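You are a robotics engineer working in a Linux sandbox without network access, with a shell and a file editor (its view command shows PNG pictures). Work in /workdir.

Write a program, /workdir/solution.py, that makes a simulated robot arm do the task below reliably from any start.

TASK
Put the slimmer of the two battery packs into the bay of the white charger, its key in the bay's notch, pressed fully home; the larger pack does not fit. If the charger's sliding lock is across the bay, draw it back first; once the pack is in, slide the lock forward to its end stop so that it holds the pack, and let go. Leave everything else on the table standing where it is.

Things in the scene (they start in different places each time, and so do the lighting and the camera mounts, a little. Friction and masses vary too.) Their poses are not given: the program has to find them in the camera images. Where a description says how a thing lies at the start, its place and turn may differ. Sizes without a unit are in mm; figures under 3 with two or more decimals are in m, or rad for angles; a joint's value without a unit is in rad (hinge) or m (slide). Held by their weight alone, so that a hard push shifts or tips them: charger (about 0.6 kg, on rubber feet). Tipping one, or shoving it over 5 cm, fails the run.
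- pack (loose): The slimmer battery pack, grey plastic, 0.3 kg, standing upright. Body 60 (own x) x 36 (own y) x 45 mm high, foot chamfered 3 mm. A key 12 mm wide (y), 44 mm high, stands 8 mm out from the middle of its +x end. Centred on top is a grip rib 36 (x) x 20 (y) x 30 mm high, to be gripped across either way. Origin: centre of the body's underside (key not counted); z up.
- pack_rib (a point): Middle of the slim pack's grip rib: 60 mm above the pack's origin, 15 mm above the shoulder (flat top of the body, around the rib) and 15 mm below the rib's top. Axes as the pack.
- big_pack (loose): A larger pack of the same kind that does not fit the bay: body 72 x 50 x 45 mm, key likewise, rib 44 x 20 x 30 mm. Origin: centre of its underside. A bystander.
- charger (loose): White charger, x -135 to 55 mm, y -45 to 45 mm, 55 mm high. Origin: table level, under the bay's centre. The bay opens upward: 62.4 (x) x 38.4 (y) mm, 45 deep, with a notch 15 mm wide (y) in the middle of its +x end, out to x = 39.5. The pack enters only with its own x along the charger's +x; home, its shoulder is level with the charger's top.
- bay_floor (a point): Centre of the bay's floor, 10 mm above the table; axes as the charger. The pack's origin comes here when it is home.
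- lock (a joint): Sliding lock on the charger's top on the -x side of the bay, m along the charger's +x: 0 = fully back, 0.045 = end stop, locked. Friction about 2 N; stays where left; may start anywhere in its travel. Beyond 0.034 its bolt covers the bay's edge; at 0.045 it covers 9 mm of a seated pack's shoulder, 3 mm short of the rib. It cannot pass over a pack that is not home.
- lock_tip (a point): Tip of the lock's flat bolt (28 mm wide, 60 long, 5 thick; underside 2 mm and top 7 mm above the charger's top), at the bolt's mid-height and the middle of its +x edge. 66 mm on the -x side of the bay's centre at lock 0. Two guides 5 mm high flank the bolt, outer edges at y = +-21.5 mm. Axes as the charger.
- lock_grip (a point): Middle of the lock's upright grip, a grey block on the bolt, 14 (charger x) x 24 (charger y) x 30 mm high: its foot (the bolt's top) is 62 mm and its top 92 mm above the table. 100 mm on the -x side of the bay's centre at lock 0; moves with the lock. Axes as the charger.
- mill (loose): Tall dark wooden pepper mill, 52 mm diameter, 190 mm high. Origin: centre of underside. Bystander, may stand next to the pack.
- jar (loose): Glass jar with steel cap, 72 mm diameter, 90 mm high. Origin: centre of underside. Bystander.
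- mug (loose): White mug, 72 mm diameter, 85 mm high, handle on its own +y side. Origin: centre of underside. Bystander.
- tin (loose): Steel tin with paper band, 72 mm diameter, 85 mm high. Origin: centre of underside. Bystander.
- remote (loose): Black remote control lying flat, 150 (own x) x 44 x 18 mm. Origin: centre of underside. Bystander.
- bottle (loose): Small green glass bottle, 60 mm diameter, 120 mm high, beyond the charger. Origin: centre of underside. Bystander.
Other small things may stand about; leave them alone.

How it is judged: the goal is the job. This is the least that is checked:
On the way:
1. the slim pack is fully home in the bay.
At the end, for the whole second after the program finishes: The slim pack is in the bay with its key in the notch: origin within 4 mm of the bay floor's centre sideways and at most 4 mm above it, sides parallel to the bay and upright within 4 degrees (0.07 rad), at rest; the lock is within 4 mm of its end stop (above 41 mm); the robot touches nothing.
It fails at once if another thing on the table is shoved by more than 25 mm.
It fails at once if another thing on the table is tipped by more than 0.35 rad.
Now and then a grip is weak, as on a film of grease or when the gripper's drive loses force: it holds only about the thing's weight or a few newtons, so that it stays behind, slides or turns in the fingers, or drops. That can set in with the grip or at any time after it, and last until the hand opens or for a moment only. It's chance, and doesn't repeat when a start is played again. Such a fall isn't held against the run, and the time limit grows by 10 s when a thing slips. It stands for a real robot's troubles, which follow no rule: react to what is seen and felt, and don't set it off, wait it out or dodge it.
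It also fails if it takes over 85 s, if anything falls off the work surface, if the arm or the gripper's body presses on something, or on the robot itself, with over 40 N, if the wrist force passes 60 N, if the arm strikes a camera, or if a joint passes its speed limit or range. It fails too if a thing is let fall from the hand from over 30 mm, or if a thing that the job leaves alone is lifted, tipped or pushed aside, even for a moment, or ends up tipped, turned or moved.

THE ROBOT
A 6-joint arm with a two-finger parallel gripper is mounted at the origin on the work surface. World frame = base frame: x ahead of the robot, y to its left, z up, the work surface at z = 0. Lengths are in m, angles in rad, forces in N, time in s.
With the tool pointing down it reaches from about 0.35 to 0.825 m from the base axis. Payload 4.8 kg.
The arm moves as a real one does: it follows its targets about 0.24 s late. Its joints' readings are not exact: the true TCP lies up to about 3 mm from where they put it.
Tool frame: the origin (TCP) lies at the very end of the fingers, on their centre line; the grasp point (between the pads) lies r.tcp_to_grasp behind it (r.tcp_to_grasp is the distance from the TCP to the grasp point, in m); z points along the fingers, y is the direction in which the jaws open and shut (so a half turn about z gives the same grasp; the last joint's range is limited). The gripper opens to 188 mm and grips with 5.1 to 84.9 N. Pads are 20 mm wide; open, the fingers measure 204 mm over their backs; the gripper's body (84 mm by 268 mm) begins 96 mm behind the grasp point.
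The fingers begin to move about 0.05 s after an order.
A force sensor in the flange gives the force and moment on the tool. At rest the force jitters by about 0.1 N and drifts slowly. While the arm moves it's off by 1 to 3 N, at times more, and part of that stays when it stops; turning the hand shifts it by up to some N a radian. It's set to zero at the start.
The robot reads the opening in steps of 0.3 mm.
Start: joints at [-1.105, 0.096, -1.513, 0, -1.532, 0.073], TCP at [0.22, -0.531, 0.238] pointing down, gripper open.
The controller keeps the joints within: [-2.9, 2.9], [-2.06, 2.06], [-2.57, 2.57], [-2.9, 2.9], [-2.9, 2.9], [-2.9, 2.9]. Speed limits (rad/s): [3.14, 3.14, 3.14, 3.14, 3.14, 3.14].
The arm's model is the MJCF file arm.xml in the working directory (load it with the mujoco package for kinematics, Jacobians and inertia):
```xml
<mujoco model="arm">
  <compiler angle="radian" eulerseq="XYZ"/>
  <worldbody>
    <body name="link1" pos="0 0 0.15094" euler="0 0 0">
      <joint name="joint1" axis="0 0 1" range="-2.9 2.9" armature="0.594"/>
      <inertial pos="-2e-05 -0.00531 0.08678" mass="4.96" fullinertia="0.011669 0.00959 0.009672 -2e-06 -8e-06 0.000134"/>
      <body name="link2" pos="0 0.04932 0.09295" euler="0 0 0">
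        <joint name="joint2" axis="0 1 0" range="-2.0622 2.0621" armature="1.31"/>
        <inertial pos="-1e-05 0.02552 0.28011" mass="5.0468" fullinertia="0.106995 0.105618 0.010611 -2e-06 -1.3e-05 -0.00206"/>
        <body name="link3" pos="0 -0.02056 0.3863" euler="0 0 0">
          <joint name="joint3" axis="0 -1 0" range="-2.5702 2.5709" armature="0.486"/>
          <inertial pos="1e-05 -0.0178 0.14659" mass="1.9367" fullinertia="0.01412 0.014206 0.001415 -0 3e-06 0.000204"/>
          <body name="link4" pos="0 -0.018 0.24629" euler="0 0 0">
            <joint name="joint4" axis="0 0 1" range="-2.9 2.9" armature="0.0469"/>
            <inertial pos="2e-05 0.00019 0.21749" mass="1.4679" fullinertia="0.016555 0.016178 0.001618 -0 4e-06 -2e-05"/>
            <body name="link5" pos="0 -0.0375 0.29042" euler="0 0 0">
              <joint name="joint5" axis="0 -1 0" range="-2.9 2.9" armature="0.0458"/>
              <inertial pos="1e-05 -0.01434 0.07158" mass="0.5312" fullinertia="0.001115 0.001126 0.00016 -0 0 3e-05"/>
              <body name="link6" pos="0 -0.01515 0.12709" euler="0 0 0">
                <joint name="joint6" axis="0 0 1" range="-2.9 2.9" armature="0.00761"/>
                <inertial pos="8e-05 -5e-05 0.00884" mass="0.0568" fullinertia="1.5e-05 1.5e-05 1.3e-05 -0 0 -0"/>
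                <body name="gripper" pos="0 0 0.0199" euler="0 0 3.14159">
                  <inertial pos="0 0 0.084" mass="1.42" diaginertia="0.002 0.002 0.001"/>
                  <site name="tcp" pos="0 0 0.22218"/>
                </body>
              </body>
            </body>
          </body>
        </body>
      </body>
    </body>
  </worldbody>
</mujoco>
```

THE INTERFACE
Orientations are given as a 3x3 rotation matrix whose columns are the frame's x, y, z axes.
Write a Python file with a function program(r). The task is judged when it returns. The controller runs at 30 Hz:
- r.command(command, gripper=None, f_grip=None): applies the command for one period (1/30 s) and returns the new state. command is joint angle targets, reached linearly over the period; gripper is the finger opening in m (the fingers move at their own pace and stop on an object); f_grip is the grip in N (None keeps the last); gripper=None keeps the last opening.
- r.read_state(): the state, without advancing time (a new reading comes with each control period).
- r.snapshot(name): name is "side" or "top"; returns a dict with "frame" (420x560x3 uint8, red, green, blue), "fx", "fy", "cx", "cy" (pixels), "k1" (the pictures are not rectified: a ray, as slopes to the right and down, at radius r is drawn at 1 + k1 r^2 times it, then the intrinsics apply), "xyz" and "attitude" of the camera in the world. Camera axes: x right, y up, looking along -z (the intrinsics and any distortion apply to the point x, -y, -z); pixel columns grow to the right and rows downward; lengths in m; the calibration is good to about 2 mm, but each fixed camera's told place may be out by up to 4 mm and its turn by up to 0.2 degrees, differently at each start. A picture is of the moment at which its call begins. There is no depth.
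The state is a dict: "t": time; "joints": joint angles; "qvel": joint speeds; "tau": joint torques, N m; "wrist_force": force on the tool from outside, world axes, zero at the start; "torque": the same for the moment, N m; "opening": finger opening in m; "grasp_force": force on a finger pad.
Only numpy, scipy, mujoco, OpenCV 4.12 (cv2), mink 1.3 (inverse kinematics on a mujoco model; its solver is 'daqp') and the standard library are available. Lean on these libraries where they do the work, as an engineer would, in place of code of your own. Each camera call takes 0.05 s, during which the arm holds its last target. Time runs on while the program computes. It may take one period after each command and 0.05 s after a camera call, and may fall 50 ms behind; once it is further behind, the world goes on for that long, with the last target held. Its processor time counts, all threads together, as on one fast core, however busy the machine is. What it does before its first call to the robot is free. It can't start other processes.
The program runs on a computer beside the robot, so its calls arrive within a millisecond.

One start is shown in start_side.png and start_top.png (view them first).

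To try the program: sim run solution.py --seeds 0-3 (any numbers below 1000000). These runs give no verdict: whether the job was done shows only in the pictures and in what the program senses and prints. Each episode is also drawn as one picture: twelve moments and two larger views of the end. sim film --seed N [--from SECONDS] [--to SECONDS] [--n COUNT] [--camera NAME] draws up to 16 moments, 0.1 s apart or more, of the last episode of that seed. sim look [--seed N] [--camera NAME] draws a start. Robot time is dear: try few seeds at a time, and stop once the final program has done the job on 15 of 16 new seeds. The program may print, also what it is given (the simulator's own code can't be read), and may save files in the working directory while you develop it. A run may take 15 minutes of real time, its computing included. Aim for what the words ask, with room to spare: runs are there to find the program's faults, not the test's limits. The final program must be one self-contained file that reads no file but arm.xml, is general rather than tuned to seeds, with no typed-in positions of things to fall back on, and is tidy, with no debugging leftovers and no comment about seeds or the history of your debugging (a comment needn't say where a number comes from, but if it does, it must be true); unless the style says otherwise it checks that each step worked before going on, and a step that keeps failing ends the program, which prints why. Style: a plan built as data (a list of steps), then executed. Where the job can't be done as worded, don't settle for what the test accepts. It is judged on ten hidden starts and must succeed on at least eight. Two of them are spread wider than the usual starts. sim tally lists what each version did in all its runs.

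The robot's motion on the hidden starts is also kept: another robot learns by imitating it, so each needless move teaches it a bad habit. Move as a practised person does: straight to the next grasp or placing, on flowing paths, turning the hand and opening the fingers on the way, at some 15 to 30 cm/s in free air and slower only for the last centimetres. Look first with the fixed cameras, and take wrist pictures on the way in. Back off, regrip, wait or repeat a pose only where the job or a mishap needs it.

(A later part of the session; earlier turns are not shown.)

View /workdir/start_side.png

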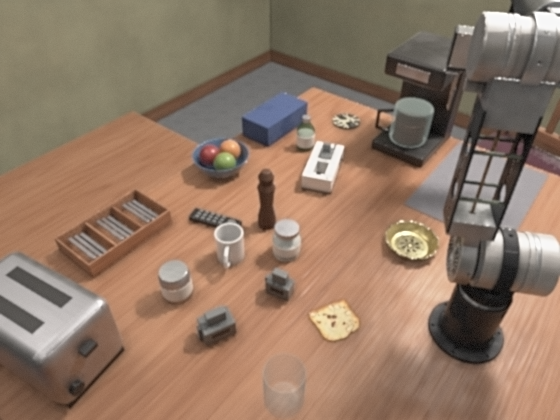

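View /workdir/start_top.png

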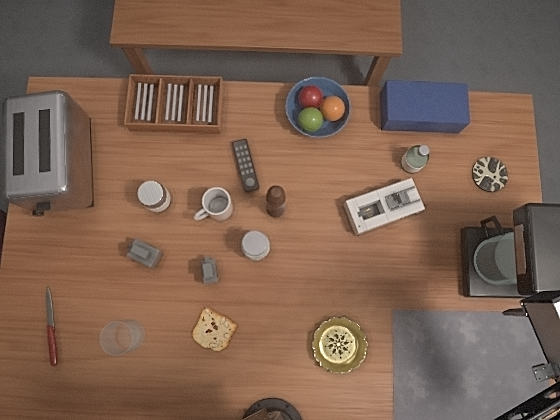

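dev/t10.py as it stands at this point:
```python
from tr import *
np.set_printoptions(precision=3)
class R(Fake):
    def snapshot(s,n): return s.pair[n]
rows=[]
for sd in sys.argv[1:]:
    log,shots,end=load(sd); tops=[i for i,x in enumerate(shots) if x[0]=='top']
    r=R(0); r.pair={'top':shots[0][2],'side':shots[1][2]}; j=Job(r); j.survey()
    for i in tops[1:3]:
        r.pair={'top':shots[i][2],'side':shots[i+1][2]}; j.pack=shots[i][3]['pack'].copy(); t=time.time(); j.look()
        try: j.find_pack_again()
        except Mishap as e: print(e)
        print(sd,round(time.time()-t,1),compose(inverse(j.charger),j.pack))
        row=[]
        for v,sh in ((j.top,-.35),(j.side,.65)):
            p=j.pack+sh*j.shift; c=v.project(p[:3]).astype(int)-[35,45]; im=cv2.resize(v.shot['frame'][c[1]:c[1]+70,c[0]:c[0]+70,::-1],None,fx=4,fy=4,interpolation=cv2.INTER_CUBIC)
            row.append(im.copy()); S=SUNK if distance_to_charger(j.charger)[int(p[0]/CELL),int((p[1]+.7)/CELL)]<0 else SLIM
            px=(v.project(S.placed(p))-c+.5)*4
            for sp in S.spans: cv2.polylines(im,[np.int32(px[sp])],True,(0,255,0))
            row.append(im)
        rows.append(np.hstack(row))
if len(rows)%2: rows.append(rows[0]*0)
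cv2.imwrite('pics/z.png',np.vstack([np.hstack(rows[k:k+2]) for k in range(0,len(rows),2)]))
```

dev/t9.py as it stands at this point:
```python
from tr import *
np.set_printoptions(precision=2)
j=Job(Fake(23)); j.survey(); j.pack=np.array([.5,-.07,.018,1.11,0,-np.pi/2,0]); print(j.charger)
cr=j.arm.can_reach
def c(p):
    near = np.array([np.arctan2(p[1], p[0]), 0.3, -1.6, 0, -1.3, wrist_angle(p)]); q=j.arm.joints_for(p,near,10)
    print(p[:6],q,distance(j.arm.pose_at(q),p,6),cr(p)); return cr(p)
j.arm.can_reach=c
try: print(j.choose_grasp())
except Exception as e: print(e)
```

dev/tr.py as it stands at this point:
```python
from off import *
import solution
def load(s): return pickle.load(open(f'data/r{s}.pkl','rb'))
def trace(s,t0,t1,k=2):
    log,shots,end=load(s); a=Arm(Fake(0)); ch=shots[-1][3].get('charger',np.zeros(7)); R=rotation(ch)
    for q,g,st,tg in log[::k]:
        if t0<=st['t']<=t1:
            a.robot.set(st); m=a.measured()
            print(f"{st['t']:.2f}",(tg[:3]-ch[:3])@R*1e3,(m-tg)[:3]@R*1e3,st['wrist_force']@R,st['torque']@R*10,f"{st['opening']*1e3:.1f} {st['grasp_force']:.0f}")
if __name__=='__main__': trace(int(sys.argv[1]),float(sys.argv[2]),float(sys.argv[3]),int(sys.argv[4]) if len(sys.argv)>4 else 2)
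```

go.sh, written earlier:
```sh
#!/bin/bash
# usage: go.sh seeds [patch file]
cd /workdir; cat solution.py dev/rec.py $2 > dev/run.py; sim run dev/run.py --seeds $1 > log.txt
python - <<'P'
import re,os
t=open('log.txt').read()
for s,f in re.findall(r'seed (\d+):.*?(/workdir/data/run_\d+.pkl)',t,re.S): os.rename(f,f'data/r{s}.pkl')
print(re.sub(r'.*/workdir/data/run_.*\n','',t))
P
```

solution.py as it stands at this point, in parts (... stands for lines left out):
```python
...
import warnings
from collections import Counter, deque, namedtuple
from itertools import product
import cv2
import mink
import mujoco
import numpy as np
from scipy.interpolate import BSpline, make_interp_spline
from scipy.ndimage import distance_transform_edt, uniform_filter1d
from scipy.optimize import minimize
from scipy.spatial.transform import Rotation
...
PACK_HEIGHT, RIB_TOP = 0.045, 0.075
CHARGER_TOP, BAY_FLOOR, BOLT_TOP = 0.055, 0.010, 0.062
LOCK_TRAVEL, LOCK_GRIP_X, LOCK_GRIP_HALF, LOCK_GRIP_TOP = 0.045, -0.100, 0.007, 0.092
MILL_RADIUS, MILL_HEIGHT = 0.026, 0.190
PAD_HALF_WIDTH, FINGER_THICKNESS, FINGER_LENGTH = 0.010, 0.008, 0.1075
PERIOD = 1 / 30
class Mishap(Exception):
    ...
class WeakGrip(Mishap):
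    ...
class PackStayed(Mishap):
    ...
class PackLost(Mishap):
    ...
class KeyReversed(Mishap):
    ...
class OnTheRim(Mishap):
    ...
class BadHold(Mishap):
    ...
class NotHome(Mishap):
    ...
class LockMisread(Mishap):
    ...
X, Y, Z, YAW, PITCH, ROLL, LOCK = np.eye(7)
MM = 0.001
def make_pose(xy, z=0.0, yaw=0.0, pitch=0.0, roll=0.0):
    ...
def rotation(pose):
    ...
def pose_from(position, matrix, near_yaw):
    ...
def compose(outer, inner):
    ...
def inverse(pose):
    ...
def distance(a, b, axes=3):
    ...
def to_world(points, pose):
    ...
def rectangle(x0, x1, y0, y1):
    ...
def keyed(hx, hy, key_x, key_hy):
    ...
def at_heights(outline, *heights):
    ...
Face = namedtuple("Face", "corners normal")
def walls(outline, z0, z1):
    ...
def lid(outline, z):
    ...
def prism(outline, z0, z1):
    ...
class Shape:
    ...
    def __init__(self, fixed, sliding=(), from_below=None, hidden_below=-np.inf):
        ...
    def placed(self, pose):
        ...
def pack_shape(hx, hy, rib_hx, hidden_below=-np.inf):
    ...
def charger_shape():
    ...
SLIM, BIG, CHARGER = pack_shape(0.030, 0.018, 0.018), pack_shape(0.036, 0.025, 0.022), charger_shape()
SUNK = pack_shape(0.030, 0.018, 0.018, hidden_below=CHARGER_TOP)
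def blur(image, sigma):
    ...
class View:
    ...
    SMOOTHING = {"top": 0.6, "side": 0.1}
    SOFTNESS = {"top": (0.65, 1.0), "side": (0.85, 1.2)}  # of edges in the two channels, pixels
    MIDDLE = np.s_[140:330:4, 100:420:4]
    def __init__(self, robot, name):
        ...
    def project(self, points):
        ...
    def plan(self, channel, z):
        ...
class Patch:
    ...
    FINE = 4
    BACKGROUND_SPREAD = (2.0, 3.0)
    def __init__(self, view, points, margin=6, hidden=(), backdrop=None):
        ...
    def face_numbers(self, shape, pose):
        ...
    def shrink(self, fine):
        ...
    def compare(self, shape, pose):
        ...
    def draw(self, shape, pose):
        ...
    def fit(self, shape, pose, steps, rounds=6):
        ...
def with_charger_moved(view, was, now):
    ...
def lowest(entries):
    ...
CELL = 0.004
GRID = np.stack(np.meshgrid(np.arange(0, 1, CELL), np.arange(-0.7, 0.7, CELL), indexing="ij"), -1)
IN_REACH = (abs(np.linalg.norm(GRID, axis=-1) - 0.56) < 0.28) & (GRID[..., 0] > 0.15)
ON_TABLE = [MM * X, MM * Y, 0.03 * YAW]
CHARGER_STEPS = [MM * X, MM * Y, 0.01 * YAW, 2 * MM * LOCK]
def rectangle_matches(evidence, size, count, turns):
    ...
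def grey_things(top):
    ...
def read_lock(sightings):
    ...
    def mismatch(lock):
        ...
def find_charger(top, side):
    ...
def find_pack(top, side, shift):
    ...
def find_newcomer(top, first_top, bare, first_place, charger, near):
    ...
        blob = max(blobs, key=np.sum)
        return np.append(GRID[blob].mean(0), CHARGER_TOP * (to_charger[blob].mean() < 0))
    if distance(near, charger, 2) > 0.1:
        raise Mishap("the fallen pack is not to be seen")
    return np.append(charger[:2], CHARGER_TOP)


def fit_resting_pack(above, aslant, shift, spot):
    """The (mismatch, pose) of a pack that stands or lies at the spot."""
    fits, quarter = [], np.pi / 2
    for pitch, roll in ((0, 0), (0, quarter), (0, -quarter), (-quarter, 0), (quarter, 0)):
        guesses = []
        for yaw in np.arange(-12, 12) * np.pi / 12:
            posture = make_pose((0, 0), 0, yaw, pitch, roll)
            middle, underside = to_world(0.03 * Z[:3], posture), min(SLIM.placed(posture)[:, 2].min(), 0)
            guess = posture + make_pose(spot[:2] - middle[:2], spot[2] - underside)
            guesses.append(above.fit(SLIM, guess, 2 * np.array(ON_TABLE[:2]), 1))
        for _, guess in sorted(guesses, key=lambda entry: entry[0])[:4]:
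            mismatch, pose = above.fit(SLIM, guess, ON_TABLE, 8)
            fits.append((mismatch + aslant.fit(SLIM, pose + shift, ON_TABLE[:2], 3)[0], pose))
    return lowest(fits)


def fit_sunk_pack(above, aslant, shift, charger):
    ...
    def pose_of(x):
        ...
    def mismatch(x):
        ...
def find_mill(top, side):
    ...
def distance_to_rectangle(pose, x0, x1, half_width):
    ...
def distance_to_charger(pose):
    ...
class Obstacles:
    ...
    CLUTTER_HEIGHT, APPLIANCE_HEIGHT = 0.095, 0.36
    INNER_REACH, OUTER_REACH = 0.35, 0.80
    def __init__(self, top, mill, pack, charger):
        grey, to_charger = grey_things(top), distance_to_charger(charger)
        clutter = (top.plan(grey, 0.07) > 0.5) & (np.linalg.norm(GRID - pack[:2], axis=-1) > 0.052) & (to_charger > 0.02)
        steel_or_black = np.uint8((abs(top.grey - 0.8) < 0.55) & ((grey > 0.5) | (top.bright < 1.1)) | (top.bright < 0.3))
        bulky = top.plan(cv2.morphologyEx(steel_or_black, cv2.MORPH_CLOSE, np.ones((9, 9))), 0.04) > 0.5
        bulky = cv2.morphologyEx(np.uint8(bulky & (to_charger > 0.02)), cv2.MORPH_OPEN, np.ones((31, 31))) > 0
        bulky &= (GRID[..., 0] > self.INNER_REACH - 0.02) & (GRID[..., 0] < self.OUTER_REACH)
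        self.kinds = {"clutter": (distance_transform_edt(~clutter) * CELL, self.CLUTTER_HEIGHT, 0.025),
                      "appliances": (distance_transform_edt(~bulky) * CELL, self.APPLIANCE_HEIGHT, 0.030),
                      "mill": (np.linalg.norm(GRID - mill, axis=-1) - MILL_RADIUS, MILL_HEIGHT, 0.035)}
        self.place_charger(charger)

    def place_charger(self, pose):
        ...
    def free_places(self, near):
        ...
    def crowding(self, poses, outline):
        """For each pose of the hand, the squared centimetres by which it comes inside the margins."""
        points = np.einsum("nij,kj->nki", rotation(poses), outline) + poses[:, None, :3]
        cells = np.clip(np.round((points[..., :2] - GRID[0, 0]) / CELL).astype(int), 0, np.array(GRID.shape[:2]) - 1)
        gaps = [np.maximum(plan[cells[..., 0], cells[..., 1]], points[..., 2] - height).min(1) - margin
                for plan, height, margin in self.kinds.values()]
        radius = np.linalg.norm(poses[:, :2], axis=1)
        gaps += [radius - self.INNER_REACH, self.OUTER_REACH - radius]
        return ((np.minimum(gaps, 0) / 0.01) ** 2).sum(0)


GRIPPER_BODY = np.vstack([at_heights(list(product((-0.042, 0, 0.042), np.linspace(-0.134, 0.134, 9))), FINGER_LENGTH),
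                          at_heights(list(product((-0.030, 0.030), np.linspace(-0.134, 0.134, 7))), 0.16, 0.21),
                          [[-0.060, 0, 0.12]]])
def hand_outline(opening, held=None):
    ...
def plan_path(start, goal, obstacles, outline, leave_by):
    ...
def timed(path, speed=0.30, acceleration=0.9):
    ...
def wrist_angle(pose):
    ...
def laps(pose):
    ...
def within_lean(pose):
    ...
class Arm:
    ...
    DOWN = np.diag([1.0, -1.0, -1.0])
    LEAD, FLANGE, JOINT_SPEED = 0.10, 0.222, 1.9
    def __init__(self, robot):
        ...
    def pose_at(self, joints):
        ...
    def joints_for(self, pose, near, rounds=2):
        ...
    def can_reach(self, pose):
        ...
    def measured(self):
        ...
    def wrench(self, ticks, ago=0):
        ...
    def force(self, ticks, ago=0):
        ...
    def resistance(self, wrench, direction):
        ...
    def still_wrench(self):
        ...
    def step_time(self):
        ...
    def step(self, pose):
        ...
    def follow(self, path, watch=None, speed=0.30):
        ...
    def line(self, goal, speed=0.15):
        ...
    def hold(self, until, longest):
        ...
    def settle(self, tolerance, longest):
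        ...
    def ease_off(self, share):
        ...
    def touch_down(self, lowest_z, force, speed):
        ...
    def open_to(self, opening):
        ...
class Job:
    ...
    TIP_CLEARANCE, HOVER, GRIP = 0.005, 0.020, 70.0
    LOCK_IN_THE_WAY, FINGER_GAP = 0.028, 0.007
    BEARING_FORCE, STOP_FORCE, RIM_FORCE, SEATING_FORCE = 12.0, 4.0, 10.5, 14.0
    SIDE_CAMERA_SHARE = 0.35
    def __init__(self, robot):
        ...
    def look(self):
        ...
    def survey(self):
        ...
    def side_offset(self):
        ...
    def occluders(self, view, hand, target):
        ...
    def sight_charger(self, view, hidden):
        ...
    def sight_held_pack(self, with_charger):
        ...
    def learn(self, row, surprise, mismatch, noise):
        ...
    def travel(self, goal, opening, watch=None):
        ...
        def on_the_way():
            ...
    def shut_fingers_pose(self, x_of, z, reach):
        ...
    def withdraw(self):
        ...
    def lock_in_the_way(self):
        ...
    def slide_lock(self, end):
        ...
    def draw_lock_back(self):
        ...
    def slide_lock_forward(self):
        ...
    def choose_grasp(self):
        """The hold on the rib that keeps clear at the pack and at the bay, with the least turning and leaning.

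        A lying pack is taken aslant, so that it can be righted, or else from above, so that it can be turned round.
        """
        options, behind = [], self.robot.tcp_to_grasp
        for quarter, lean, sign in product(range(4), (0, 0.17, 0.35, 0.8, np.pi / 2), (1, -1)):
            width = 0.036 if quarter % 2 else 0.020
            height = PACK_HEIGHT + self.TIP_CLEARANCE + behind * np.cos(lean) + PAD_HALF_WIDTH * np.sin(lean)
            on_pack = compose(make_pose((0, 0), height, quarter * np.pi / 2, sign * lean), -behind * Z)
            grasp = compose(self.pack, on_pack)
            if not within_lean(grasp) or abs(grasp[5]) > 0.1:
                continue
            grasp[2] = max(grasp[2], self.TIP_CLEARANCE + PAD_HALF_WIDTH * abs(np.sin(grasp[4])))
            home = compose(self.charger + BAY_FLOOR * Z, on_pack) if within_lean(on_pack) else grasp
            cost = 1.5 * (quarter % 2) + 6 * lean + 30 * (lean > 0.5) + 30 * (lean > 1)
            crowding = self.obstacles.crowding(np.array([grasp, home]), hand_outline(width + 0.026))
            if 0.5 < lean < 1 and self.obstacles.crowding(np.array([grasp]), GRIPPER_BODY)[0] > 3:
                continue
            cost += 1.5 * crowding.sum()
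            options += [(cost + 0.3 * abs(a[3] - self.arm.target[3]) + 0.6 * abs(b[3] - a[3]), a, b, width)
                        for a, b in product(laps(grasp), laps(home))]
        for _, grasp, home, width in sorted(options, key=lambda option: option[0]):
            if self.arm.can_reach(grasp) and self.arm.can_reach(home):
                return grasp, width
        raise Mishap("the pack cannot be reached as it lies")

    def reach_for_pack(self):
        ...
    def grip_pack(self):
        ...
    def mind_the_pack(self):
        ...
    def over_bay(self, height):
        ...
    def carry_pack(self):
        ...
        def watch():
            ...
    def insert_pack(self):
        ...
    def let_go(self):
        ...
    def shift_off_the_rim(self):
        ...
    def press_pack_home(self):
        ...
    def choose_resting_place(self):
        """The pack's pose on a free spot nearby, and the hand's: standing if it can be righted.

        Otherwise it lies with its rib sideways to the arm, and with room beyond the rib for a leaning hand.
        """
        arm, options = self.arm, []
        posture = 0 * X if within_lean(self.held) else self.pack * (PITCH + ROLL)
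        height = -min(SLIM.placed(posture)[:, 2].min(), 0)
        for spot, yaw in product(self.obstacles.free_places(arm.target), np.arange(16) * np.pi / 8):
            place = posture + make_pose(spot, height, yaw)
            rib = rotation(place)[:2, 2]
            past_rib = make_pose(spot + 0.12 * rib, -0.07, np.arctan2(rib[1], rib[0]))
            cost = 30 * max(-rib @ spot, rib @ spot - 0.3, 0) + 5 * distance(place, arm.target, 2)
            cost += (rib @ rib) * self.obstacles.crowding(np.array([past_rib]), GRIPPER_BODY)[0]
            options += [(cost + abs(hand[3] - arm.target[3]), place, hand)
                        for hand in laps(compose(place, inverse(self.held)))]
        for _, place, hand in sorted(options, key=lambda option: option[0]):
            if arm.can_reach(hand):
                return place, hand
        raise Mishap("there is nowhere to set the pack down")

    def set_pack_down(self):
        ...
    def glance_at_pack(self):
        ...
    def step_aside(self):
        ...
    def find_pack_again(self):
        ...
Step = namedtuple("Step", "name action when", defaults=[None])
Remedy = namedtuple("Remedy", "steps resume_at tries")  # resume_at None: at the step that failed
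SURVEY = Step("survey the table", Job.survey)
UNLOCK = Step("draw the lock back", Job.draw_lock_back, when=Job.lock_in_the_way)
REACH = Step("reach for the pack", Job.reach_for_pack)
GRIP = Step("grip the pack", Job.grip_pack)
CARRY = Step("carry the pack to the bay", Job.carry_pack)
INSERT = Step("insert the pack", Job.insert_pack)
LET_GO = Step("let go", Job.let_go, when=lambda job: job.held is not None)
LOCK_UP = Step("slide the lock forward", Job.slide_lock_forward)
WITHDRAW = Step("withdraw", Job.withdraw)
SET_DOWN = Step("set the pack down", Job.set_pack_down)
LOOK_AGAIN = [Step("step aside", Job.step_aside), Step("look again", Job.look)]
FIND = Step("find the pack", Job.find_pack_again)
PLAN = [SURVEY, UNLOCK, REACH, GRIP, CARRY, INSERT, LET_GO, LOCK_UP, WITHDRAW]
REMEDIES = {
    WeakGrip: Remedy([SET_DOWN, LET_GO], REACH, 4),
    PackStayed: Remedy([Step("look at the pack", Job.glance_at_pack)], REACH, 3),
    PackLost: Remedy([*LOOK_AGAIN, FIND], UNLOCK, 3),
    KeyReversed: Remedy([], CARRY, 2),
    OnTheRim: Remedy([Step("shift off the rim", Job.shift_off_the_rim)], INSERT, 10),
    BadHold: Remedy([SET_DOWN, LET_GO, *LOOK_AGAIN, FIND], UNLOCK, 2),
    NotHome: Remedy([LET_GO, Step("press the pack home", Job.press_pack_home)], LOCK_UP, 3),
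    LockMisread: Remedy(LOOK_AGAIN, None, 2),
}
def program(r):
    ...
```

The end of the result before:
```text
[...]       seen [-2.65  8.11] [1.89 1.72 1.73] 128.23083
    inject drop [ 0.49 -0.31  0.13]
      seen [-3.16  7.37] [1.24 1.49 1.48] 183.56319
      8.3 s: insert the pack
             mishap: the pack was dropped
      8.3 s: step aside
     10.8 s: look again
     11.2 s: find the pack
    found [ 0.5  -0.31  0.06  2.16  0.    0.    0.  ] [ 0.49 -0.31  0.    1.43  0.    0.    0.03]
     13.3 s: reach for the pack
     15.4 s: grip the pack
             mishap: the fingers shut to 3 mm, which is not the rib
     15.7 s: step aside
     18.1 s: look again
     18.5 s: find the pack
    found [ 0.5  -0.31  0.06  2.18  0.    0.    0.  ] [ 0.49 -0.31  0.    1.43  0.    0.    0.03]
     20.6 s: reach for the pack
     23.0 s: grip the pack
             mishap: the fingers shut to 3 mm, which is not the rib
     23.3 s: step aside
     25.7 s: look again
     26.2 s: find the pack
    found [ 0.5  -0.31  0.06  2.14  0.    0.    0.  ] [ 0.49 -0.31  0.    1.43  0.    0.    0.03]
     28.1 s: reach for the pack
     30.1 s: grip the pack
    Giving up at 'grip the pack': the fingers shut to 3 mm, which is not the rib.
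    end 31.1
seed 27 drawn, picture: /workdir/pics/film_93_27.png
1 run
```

```bash
cd /workdir && export OMP_NUM_THREADS=1 && sed -i 's/tops\[1:3\]/tops[1:4]/' dev/t10.py; python dev/t10.py 27 23 >/dev/null; sim tally | tail -5
```

View /workdir/pics/z.png

```text
version 18, dev/run.py: 1 runs, on seeds 28; peak wrist force 11 N, highest fall 0 mm, largest shift of a thing to be left alone 0 mm
version 19, dev/run.py: 3 runs, on seeds 23,26-27; peak wrist force 35 N, highest fall 65 mm, largest shift of a thing to be left alone 0 mm
version 20, dev/run.py: 1 runs, on seeds 28; peak wrist force 20 N, highest fall 0 mm, largest shift of a thing to be left alone 0 mm
version 21, dev/run.py: 2 runs, on seeds 23,27; peak wrist force 25 N, highest fall 65 mm, largest shift of a thing to be left alone 3 mm
The program as it stands hasn't run.
```

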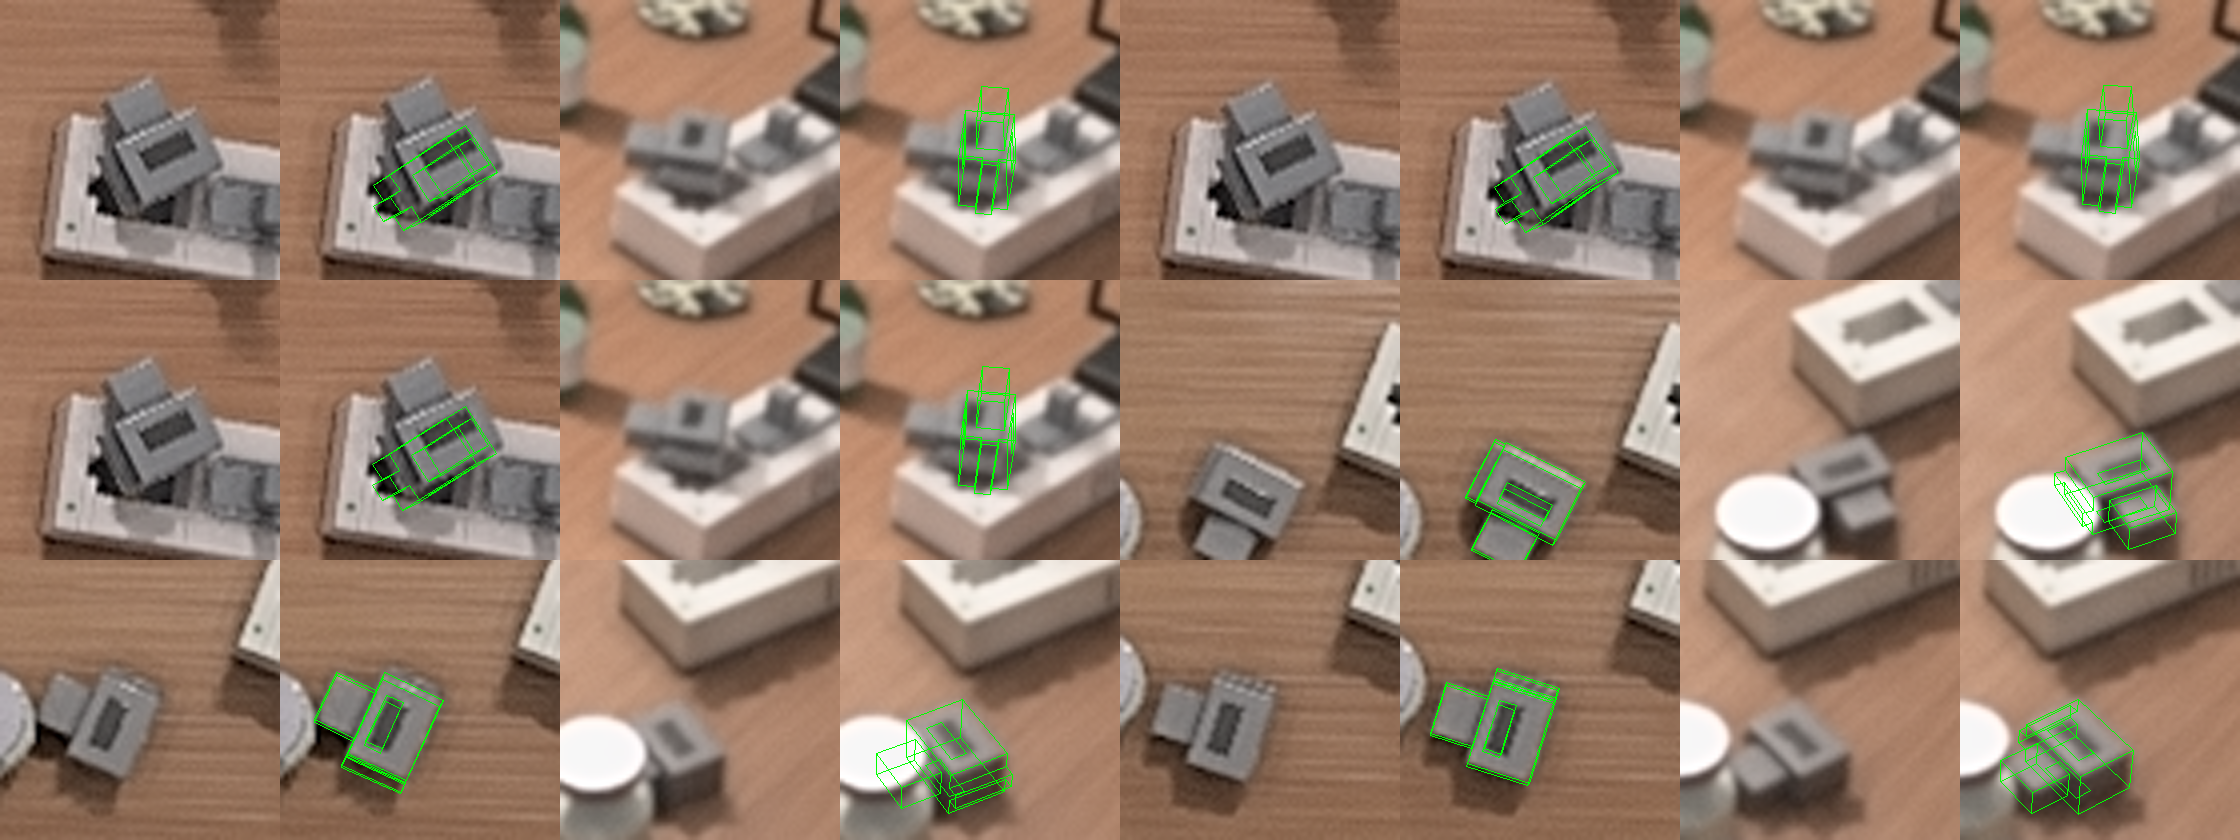

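```bash
cd /workdir && export OMP_NUM_THREADS=1 && python - <<'E'
s=open('solution.py').read()
def rep(a,b,n=1):
    global s
    assert s.count(a)==n,(s.count(a),a); s=s.replace(a,b)
rep('''            posture = make_pose((0, 0), 0, yaw, pitch, roll)
            middle, underside = to_world(0.03 * Z[:3], posture), min(SLIM.placed(posture)[:, 2].min(), 0)
            guess = posture + make_pose(spot[:2] - middle[:2], spot[2] - underside)
            guesses.append(above.fit(SLIM, guess, 2 * np.array(ON_TABLE[:2]), 1))
''','''            guess = resting_at(spot, make_pose((0, 0), 0, yaw, pitch, roll))
            guesses.append(above.fit(SLIM, guess, 3 * np.array(ON_TABLE[:2]), 2))
''')
rep('''def fit_resting_pack(''','''def resting_at(spot, posture):
    """The pose of a pack, turned as given, that rests with its middle over the spot."""
    middle, underside = to_world(0.03 * Z[:3], posture), min(SLIM.placed(posture)[:, 2].min(), 0)
    return posture + make_pose(spot[:2] - middle[:2], spot[2] - underside)


def fit_resting_pack(''')
rep('''        height = -min(SLIM.placed(posture)[:, 2].min(), 0)
''','')
rep("place = posture + make_pose(spot, height, yaw)","place = resting_at(np.append(spot, 0), posture + yaw * YAW)")
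rep('''past_rib = make_pose(spot + 0.12 * rib, -0.07, np.arctan2(rib[1], rib[0]))''','''past_rib = make_pose(spot + 0.10 * rib, -0.05, np.arctan2(rib[1], rib[0]))''')
rep("cost += (rib @ rib) * self","cost += 4 * (rib @ rib) * self")
rep('''            if 0.5 < lean < 1 and self.obstacles.crowding(np.array([grasp]), GRIPPER_BODY)[0] > 3:
                continue
''','''            if 0.5 < lean < 1 and grasp[2] < CHARGER_TOP and crowding[0] > 4:
                continue
''')
open('solution.py','w').write(s)
E
python dev/t10.py 27 26 28 24 25 23 >log2.txt; grep -v found log2.txt; cat >> dev/t9.py <<'E'
j.arm.can_reach=cr; g,w=j.choose_grasp(); j.arm.target=g; j.held=compose(inverse(g),j.pack); print(j.obstacles.free_places(g)); j.pack,h=j.choose_resting_place(); print(j.pack,h, j.choose_grasp())
E
python dev/t9.py | tail -3
```

```text
27 2.5 [ 0.001 -0.009  0.055  0.739  0.     0.     0.   ]
27 2.7 [ 0.002 -0.009  0.055  0.734  0.     0.     0.   ]
27 2.6 [ 0.002 -0.009  0.055  0.748  0.     0.     0.   ]
26 2.5 [-0.025  0.     0.043  0.     1.117 -0.     0.   ]
the pack is in the bay
28 2.5 [-0.001  0.    -0.006 -0.     0.055  0.     0.   ]
24 1.5 [ 0.174  0.009  0.018  1.329  0.    -1.571  0.   ]
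25 1.6 [-0.01  -0.165  0.018 -0.455  0.    -1.571  0.   ]
25 1.6 [ 0.015 -0.114  0.018 -1.629  0.    -1.571  0.   ]
23 1.5 [ 0.099  0.071  0.018 -0.094  0.    -1.571  0.   ]
23 1.5 [0.089 0.125 0.018 1.525 0.    1.571 0.   ]
23 1.6 [ 0.076  0.149  0.018 -1.511  0.    -1.571  0.   ]
(array([ 0.45, -0.04,  0.01, -0.46,  0.  ,  0.  ,  0.  ]), 0.036)
[array([ 0.45, -0.06]), array([ 0.42, -0.08])]
[ 0.45 -0.03  0.02  3.14  0.   -1.57  0.  ] [ 0.45 -0.09  0.01  1.57 -0.   -0.    0.  ] (array([ 0.45, -0.09,  0.01,  1.57, -0.77,  0.  ,  0.  ]), 0.036)
```

```bash
cd /workdir && export OMP_NUM_THREADS=1 && cat > dev/t11.py <<'E'
from tr import *
np.set_printoptions(precision=3)
class R(Fake):
    def snapshot(s,n): return s.pair[n]
log,shots,end=load(27); tops=[i for i,x in enumerate(shots) if x[0]=='top']
r=R(0); r.pair={'top':shots[0][2],'side':shots[1][2]}; j=Job(r); j.survey(); i=tops[1]
r.pair={'top':shots[i][2],'side':shots[i+1][2]}; j.pack=shots[i][3]['pack'].copy(); j.look()
def f(above,aslant,shift,spot):
    print(spot)
    for roll in (np.pi/2,-np.pi/2):
      for yaw in (2.05,2.05-np.pi):
        for dx in (0,.015):
            g=resting_at(spot+[dx,0,0],make_pose((0,0),0,yaw,0,roll)); m,p=above.fit(SLIM,g,ON_TABLE,10); print(m,aslant.fit(SLIM,p+shift,ON_TABLE[:2],3)[0],p)
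    o=fr(above,aslant,shift,spot); print(o,above.compare(SLIM,o[1])); return o
fr=solution.fit_resting_pack; solution.fit_resting_pack=f; j.find_pack_again()
E
python dev/t11.py
```

```text
[ 0.493 -0.312  0.055]
749.8447 331.3831 [ 0.475 -0.326  0.073  1.986  0.     1.571  0.   ]
364.1411 213.05817 [ 0.491 -0.328  0.073  1.991  0.     1.571  0.   ]
709.7889 381.9977 [ 0.532 -0.306  0.073 -1.113  0.     1.571  0.   ]
659.1042 387.3499 [ 0.539 -0.302  0.073 -1.023  0.     1.571  0.   ]
781.78735 370.45706 [ 0.527 -0.302  0.073  2.153  0.    -1.571  0.   ]
619.9994 357.06982 [ 0.539 -0.304  0.073  2.103  0.    -1.571  0.   ]
728.71643 378.34674 [ 0.474 -0.325  0.073 -1.186  0.    -1.571  0.   ]
419.99573 253.48547 [ 0.49  -0.327  0.073 -1.16   0.    -1.571  0.   ]
(np.float32(980.2482), array([ 0.502, -0.312,  0.055,  2.168,  0.   ,  0.   ,  0.   ])) 623.78845
found [ 0.499 -0.31   0.055  2.168  0.     0.     0.   ] [ 0.49  -0.31   0.     1.429  0.     0.     0.027]
```

```bash
cd /workdir && export OMP_NUM_THREADS=1 && python - <<'E'
s=open('solution.py').read()
a='''            guesses.append(above.fit(SLIM, guess, 3 * np.array(ON_TABLE[:2]), 2))
'''
b='''            guess = min((guess + make_pose(offset) for offset in product((-0.012, 0, 0.012), repeat=2)),
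                        key=lambda pose: above.compare(SLIM, pose))
            guesses.append(above.fit(SLIM, guess, 2 * np.array(ON_TABLE[:2]), 1))
'''
assert a in s; open('solution.py','w').write(s.replace(a,b))
E
python dev/t10.py 27 26 28 24 25 23 >log2.txt; grep -v found log2.txt;  echo 0 0.03 > dev/k; dev/go.sh 23 dev/p_drop.py; echo 1 0.01 0.135 > dev/k;  dev/go.sh 27 dev/p_drop.py; sim tally | tail -2
```

```text
27 3.7 [-0.018  0.     0.073  0.6    0.     1.571  0.   ]
27 3.8 [-0.019  0.     0.073  0.624  0.     1.571  0.   ]
27 3.9 [-0.02   0.001  0.073  0.637  0.     1.571  0.   ]
26 3.6 [-0.025  0.     0.043  0.     1.117 -0.     0.   ]
the pack is in the bay
28 3.5 [-0.001  0.    -0.006 -0.     0.055  0.     0.   ]
24 2.5 [ 0.174  0.009  0.018 -4.948  0.    -1.571  0.   ]
25 2.8 [-0.01  -0.165  0.018 -0.447  0.    -1.571  0.   ]
25 2.7 [ 0.015 -0.114  0.018 -1.634  0.    -1.571  0.   ]
23 2.5 [ 0.099  0.07   0.018 -0.081  0.    -1.571  0.   ]
23 2.5 [0.089 0.125 0.018 1.525 0.    1.571 0.   ]
23 2.4 [ 0.076  0.15   0.018 -1.52   0.    -1.571  0.   ]
seed 23: ran (37.94 s, 4.91 s of it while the program computed)
  peaks (forces smoothed over 0.04 s; joint_speed as a share of its limit): {'wrist_N': 27.25, 'joint_speed': 0.65}
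  printed:
      0.0 s: survey the table
      0.7 s: reach for the pack
      3.7 s: grip the pack
      3.9 s: carry the pack to the bay
    inject drop [ 0.54 -0.08  0.17]
             mishap: the grip fell to 0 N
      5.0 s: set the pack down
             mishap: the pack was dropped
      5.2 s: step aside
      7.8 s: look again
      8.2 s: find the pack
    found [ 0.5  -0.07  0.02  1.29  0.   -1.57  0.  ] [ 0.53 -0.19  0.    1.21  0.    0.    0.02]
     10.1 s: reach for the pack
     13.0 s: grip the pack
     13.3 s: carry the pack to the bay
             mishap: the pack cannot be brought to the bay as it is held
     13.3 s: set the pack down
     16.3 s: let go
     16.4 s: step aside
     19.4 s: look again
     19.9 s: find the pack
    found [ 0.43 -0.04  0.02 -2.76  0.   -1.57  0.  ] [ 0.53 -0.19  0.    1.21  0.    0.    0.02]
     21.7 s: reach for the pack
     24.4 s: grip the pack
     24.7 s: carry the pack to the bay
      seen [2.23 1.65] [1.68 1.81 3.5 ] 91.44162
      seen [-1.63  4.46] [1.52 1.25 1.95] 145.57541
     27.8 s: insert the pack
             mishap: the pack has met the rim
     28.9 s: shift off the rim
    overhang [0.   1.22] nudge [-0.68 -4.95]
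     30.0 s: insert the pack
    inserted [-0.23 -0.   -0.18] [ 2.83 -0.45 15.05]
     32.4 s: let go
     32.5 s: slide the lock forward
    lock 1.14342602443512 True
     35.8 s: withdraw
    Done: the pack is home and the lock is at its end stop.
    end 36.5
seed 23 drawn, picture: /workdir/pics/film_94_23.png
1 run

seed 27: ran (34.28 s, 4.04 s of it while the program computed)
  peaks (forces smoothed over 0.04 s; joint_speed as a share of its limit): {'wrist_N': 23.31, 'joint_speed': 0.51}
  printed:
      0.0 s: survey the table
      0.7 s: reach for the pack
      4.5 s: grip the pack
      4.7 s: carry the pack to the bay
      seen [-1.43 -0.02] [2.56 2.93 2.89] 75.56743
      seen [-2.75  8.14] [1.88 1.71 1.73] 129.65834
    inject drop [ 0.49 -0.31  0.13]
      seen [-3.48  8.31] [1.21 1.47 1.47] 183.1414
      8.3 s: insert the pack
             mishap: the pack was dropped
      8.4 s: step aside
     10.8 s: look again
     11.3 s: find the pack
    found [ 0.49 -0.33  0.07  2.01  0.    1.57  0.  ] [ 0.49 -0.31  0.    1.43  0.    0.    0.03]
     14.4 s: reach for the pack
     16.6 s: grip the pack
     16.8 s: carry the pack to the bay
      seen [-9.4   6.45] [2.8  2.18 2.76] 53.706413
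     19.3 s: insert the pack
             mishap: the pack has met the rim
     20.6 s: shift off the rim
    overhang [-0.34  0.45] nudge [ 2.86 -4.1 ]
     21.6 s: insert the pack
             mishap: the pack has met the rim
     23.0 s: shift off the rim
    overhang [0.68 0.37] nudge [-1.32 -6.84]
     24.1 s: insert the pack
    inserted [ 0.99 -1.23 -2.65] [-14.07   3.18  21.82]
     26.7 s: let go
     26.8 s: slide the lock forward
    lock -3.2806675409196053 True
     32.1 s: withdraw
    Done: the pack is home and the lock is at its end stop.
    end 32.9
seed 27 drawn, picture: /workdir/pics/film_95_27.png
1 run

version 22, dev/run.py: 2 runs, on seeds 23,27; peak wrist force 27 N, highest fall 73 mm, largest shift of a thing to be left alone 0 mm
The program as it stands hasn't run.
```

```bash
cd /workdir && export OMP_NUM_THREADS=1 && cat > dev/t12.py <<'E'
from tr import *
def follow(self,path,watch=None,speed=.3):
    self.paths.append(path); self.target=path[-1]; return True
Arm.follow=follow; Arm.settle=lambda *a:0; Arm.measured=lambda s:s.target if hasattr(s,'target') else s.pose_at(s.robot.q)
tiles=[]
for sd in range(48):
    j=Job(Fake(sd)); a=j.arm; a.paths=[]; j.survey(); c=j.charger
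    def lock(end):
        d=1 if end else -1; fw=d*make_pose(rotation(c)[:2,0]); l=c[6]; st=abs(end-l)
        s=j.shut_fingers_pose(lambda h: LOCK_GRIP_X+l-d*(.014+h),BOLT_TOP,st*fw); j.travel(s,0); a.target=s+st*fw; j.leave_by=-.008*fw; c[6]=end
    if j.lock_in_the_way(): lock(0)
    j.reach_for_pack(); j.held=compose(inverse(a.target),j.pack); j.nudge=0*X; j.travel(j.over_bay(.075),0); a.target=j.over_bay(.01); j.held=None; lock(.045)
    im=np.dstack([j.top.plan(j.top.shot['frame'][...,k],.1) for k in (2,1,0)]).clip(0,255).astype(np.uint8)
    im[j.obstacles.kinds['appliances'][0]==0,2]=255
    px=lambda p:np.int32((p[...,:2]-GRID[0,0])[...,::-1]/CELL)
    worst={}
    for p in a.paths:
        for q in p[::6]: cv2.polylines(im,[px(to_world(at_heights(rectangle(-.042,.042,-.134,.134),.11),q))],True,(0,255,0))
        pts=np.einsum("nij,kj->nki",rotation(p),GRIPPER_BODY)+p[:,None,:3]; ce=px(pts).clip(0,[349,249])
        for k,(pl,h,m) in j.obstacles.kinds.items(): worst[k]=min(worst.get(k,9),np.maximum(pl[ce[...,1],ce[...,0]],pts[...,2]-h).min())
    cv2.circle(im,tuple(map(int,px(j.mill))),7,(255,0,0),1)
    im=np.ascontiguousarray(im[::-1,::-1][25:]); cv2.putText(im,str(sd),(3,15),0,.6,(0,255,255),2); tiles.append(im)
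    print(sd,{k:int(v*1e3) for k,v in worst.items() if k in('mill','appliances','clutter')},'len',round(sum(np.linalg.norm(np.diff(p[:,:3],axis=0),axis=1).sum() for p in a.paths),2),'zmax',round(max(p[:,2].max() for p in a.paths[1:]),2))
cv2.imwrite('pics/z.png',np.vstack([np.hstack(tiles[k:k+6]) for k in range(0,48,6)]))
E
python dev/t12.py
```

View /workdir/pics/z.png

```text
0 {'clutter': 62, 'appliances': 0, 'mill': 56} len 1.48 zmax 0.19
1 {'clutter': 62, 'appliances': 0, 'mill': 111} len 1.12 zmax 0.17
2 {'clutter': 45, 'appliances': 0, 'mill': 46} len 1.88 zmax 0.19
3 {'clutter': 62, 'appliances': 0, 'mill': 30} len 1.61 zmax 0.17
4 {'clutter': 62, 'appliances': 0, 'mill': 152} len 1.72 zmax 0.19
5 {'clutter': 62, 'appliances': 0, 'mill': 115} len 1.42 zmax 0.17
6 {'clutter': 62, 'appliances': 0, 'mill': 65} len 1.9 zmax 0.19
7 {'clutter': 62, 'appliances': 0, 'mill': 56} len 1.91 zmax 0.19
8 {'clutter': 62, 'appliances': 0, 'mill': 58} len 1.71 zmax 0.17
9 {'clutter': 62, 'appliances': 0, 'mill': 42} len 1.67 zmax 0.19
10 {'clutter': 62, 'appliances': 0, 'mill': 54} len 1.78 zmax 0.19
11 {'clutter': 62, 'appliances': 0, 'mill': 67} len 1.9 zmax 0.19
12 {'clutter': 62, 'appliances': 0, 'mill': 47} len 2.27 zmax 0.19
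13 {'clutter': 62, 'appliances': 0, 'mill': 47} len 2.34 zmax 0.19
14 {'clutter': 62, 'appliances': 0, 'mill': 47} len 2.33 zmax 0.19
15 {'clutter': 62, 'appliances': 0, 'mill': 89} len 1.72 zmax 0.19
16 {'clutter': 45, 'appliances': 0, 'mill': 34} len 1.96 zmax 0.19
17 {'clutter': 62, 'appliances': 0, 'mill': 52} len 1.89 zmax 0.19
18 {'clutter': 62, 'appliances': 0, 'mill': 106} len 1.41 zmax 0.17
19 {'clutter': 62, 'appliances': 0, 'mill': 30} len 1.87 zmax 0.19
20 {'clutter': 62, 'appliances': 0, 'mill': 54} len 1.83 zmax 0.19
21 {'clutter': 62, 'appliances': 0, 'mill': 41} len 1.68 zmax 0.19
22 {'clutter': 55, 'appliances': 0, 'mill': 22} len 1.43 zmax 0.17
23 {'clutter': 62, 'appliances': 0, 'mill': 228} len 1.13 zmax 0.17
24 {'clutter': 62, 'appliances': 0, 'mill': 187} len 1.39 zmax 0.17
25 {'clutter': 62, 'appliances': 0, 'mill': 147} len 1.28 zmax 0.17
26 {'clutter': 62, 'appliances': 0, 'mill': 58} len 1.63 zmax 0.19
27 {'clutter': 62, 'appliances': 0, 'mill': 135} len 1.83 zmax 0.19
28 {'clutter': 45, 'appliances': 0, 'mill': 18} len 1.6 zmax 0.19
29 {'clutter': 62, 'appliances': 0, 'mill': 47} len 1.95 zmax 0.19
30 {'clutter': 62, 'appliances': 0, 'mill': 57} len 1.96 zmax 0.19
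31 {'clutter': 62, 'appliances': 0, 'mill': 43} len 1.25 zmax 0.17
32 {'clutter': 62, 'appliances': 0, 'mill': 44} len 2.04 zmax 0.19
33 {'clutter': 62, 'appliances': 0, 'mill': 58} len 1.68 zmax 0.17
34 {'clutter': 62, 'appliances': 0, 'mill': 123} len 1.31 zmax 0.17
35 {'clutter': 55, 'appliances': 0, 'mill': 27} len 1.68 zmax 0.19
36 {'clutter': 55, 'appliances': 0, 'mill': 31} len 1.38 zmax 0.17
37 {'clutter': 62, 'appliances': 0, 'mill': 75} len 1.62 zmax 0.19
38 {'clutter': 55, 'appliances': 0, 'mill': 34} len 1.96 zmax 0.19
39 {'clutter': 62, 'appliances': 0, 'mill': 123} len 1.18 zmax 0.17
40 {'clutter': 62, 'appliances': 0, 'mill': 36} len 1.46 zmax 0.19
41 {'clutter': 62, 'appliances': 0, 'mill': 206} len 1.22 zmax 0.17
42 {'clutter': 62, 'appliances': 0, 'mill': 33} len 1.99 zmax 0.19
43 {'clutter': 62, 'appliances': 0, 'mill': 61} len 1.51 zmax 0.19
44 {'clutter': 55, 'appliances': 0, 'mill': 32} len 1.65 zmax 0.17
45 {'clutter': 62, 'appliances': 0, 'mill': 45} len 2.05 zmax 0.19
46 {'clutter': 62, 'appliances': 0, 'mill': 70} len 1.75 zmax 0.19
47 {'clutter': 62, 'appliances': 0, 'mill': 47} len 2.03 zmax 0.19
```

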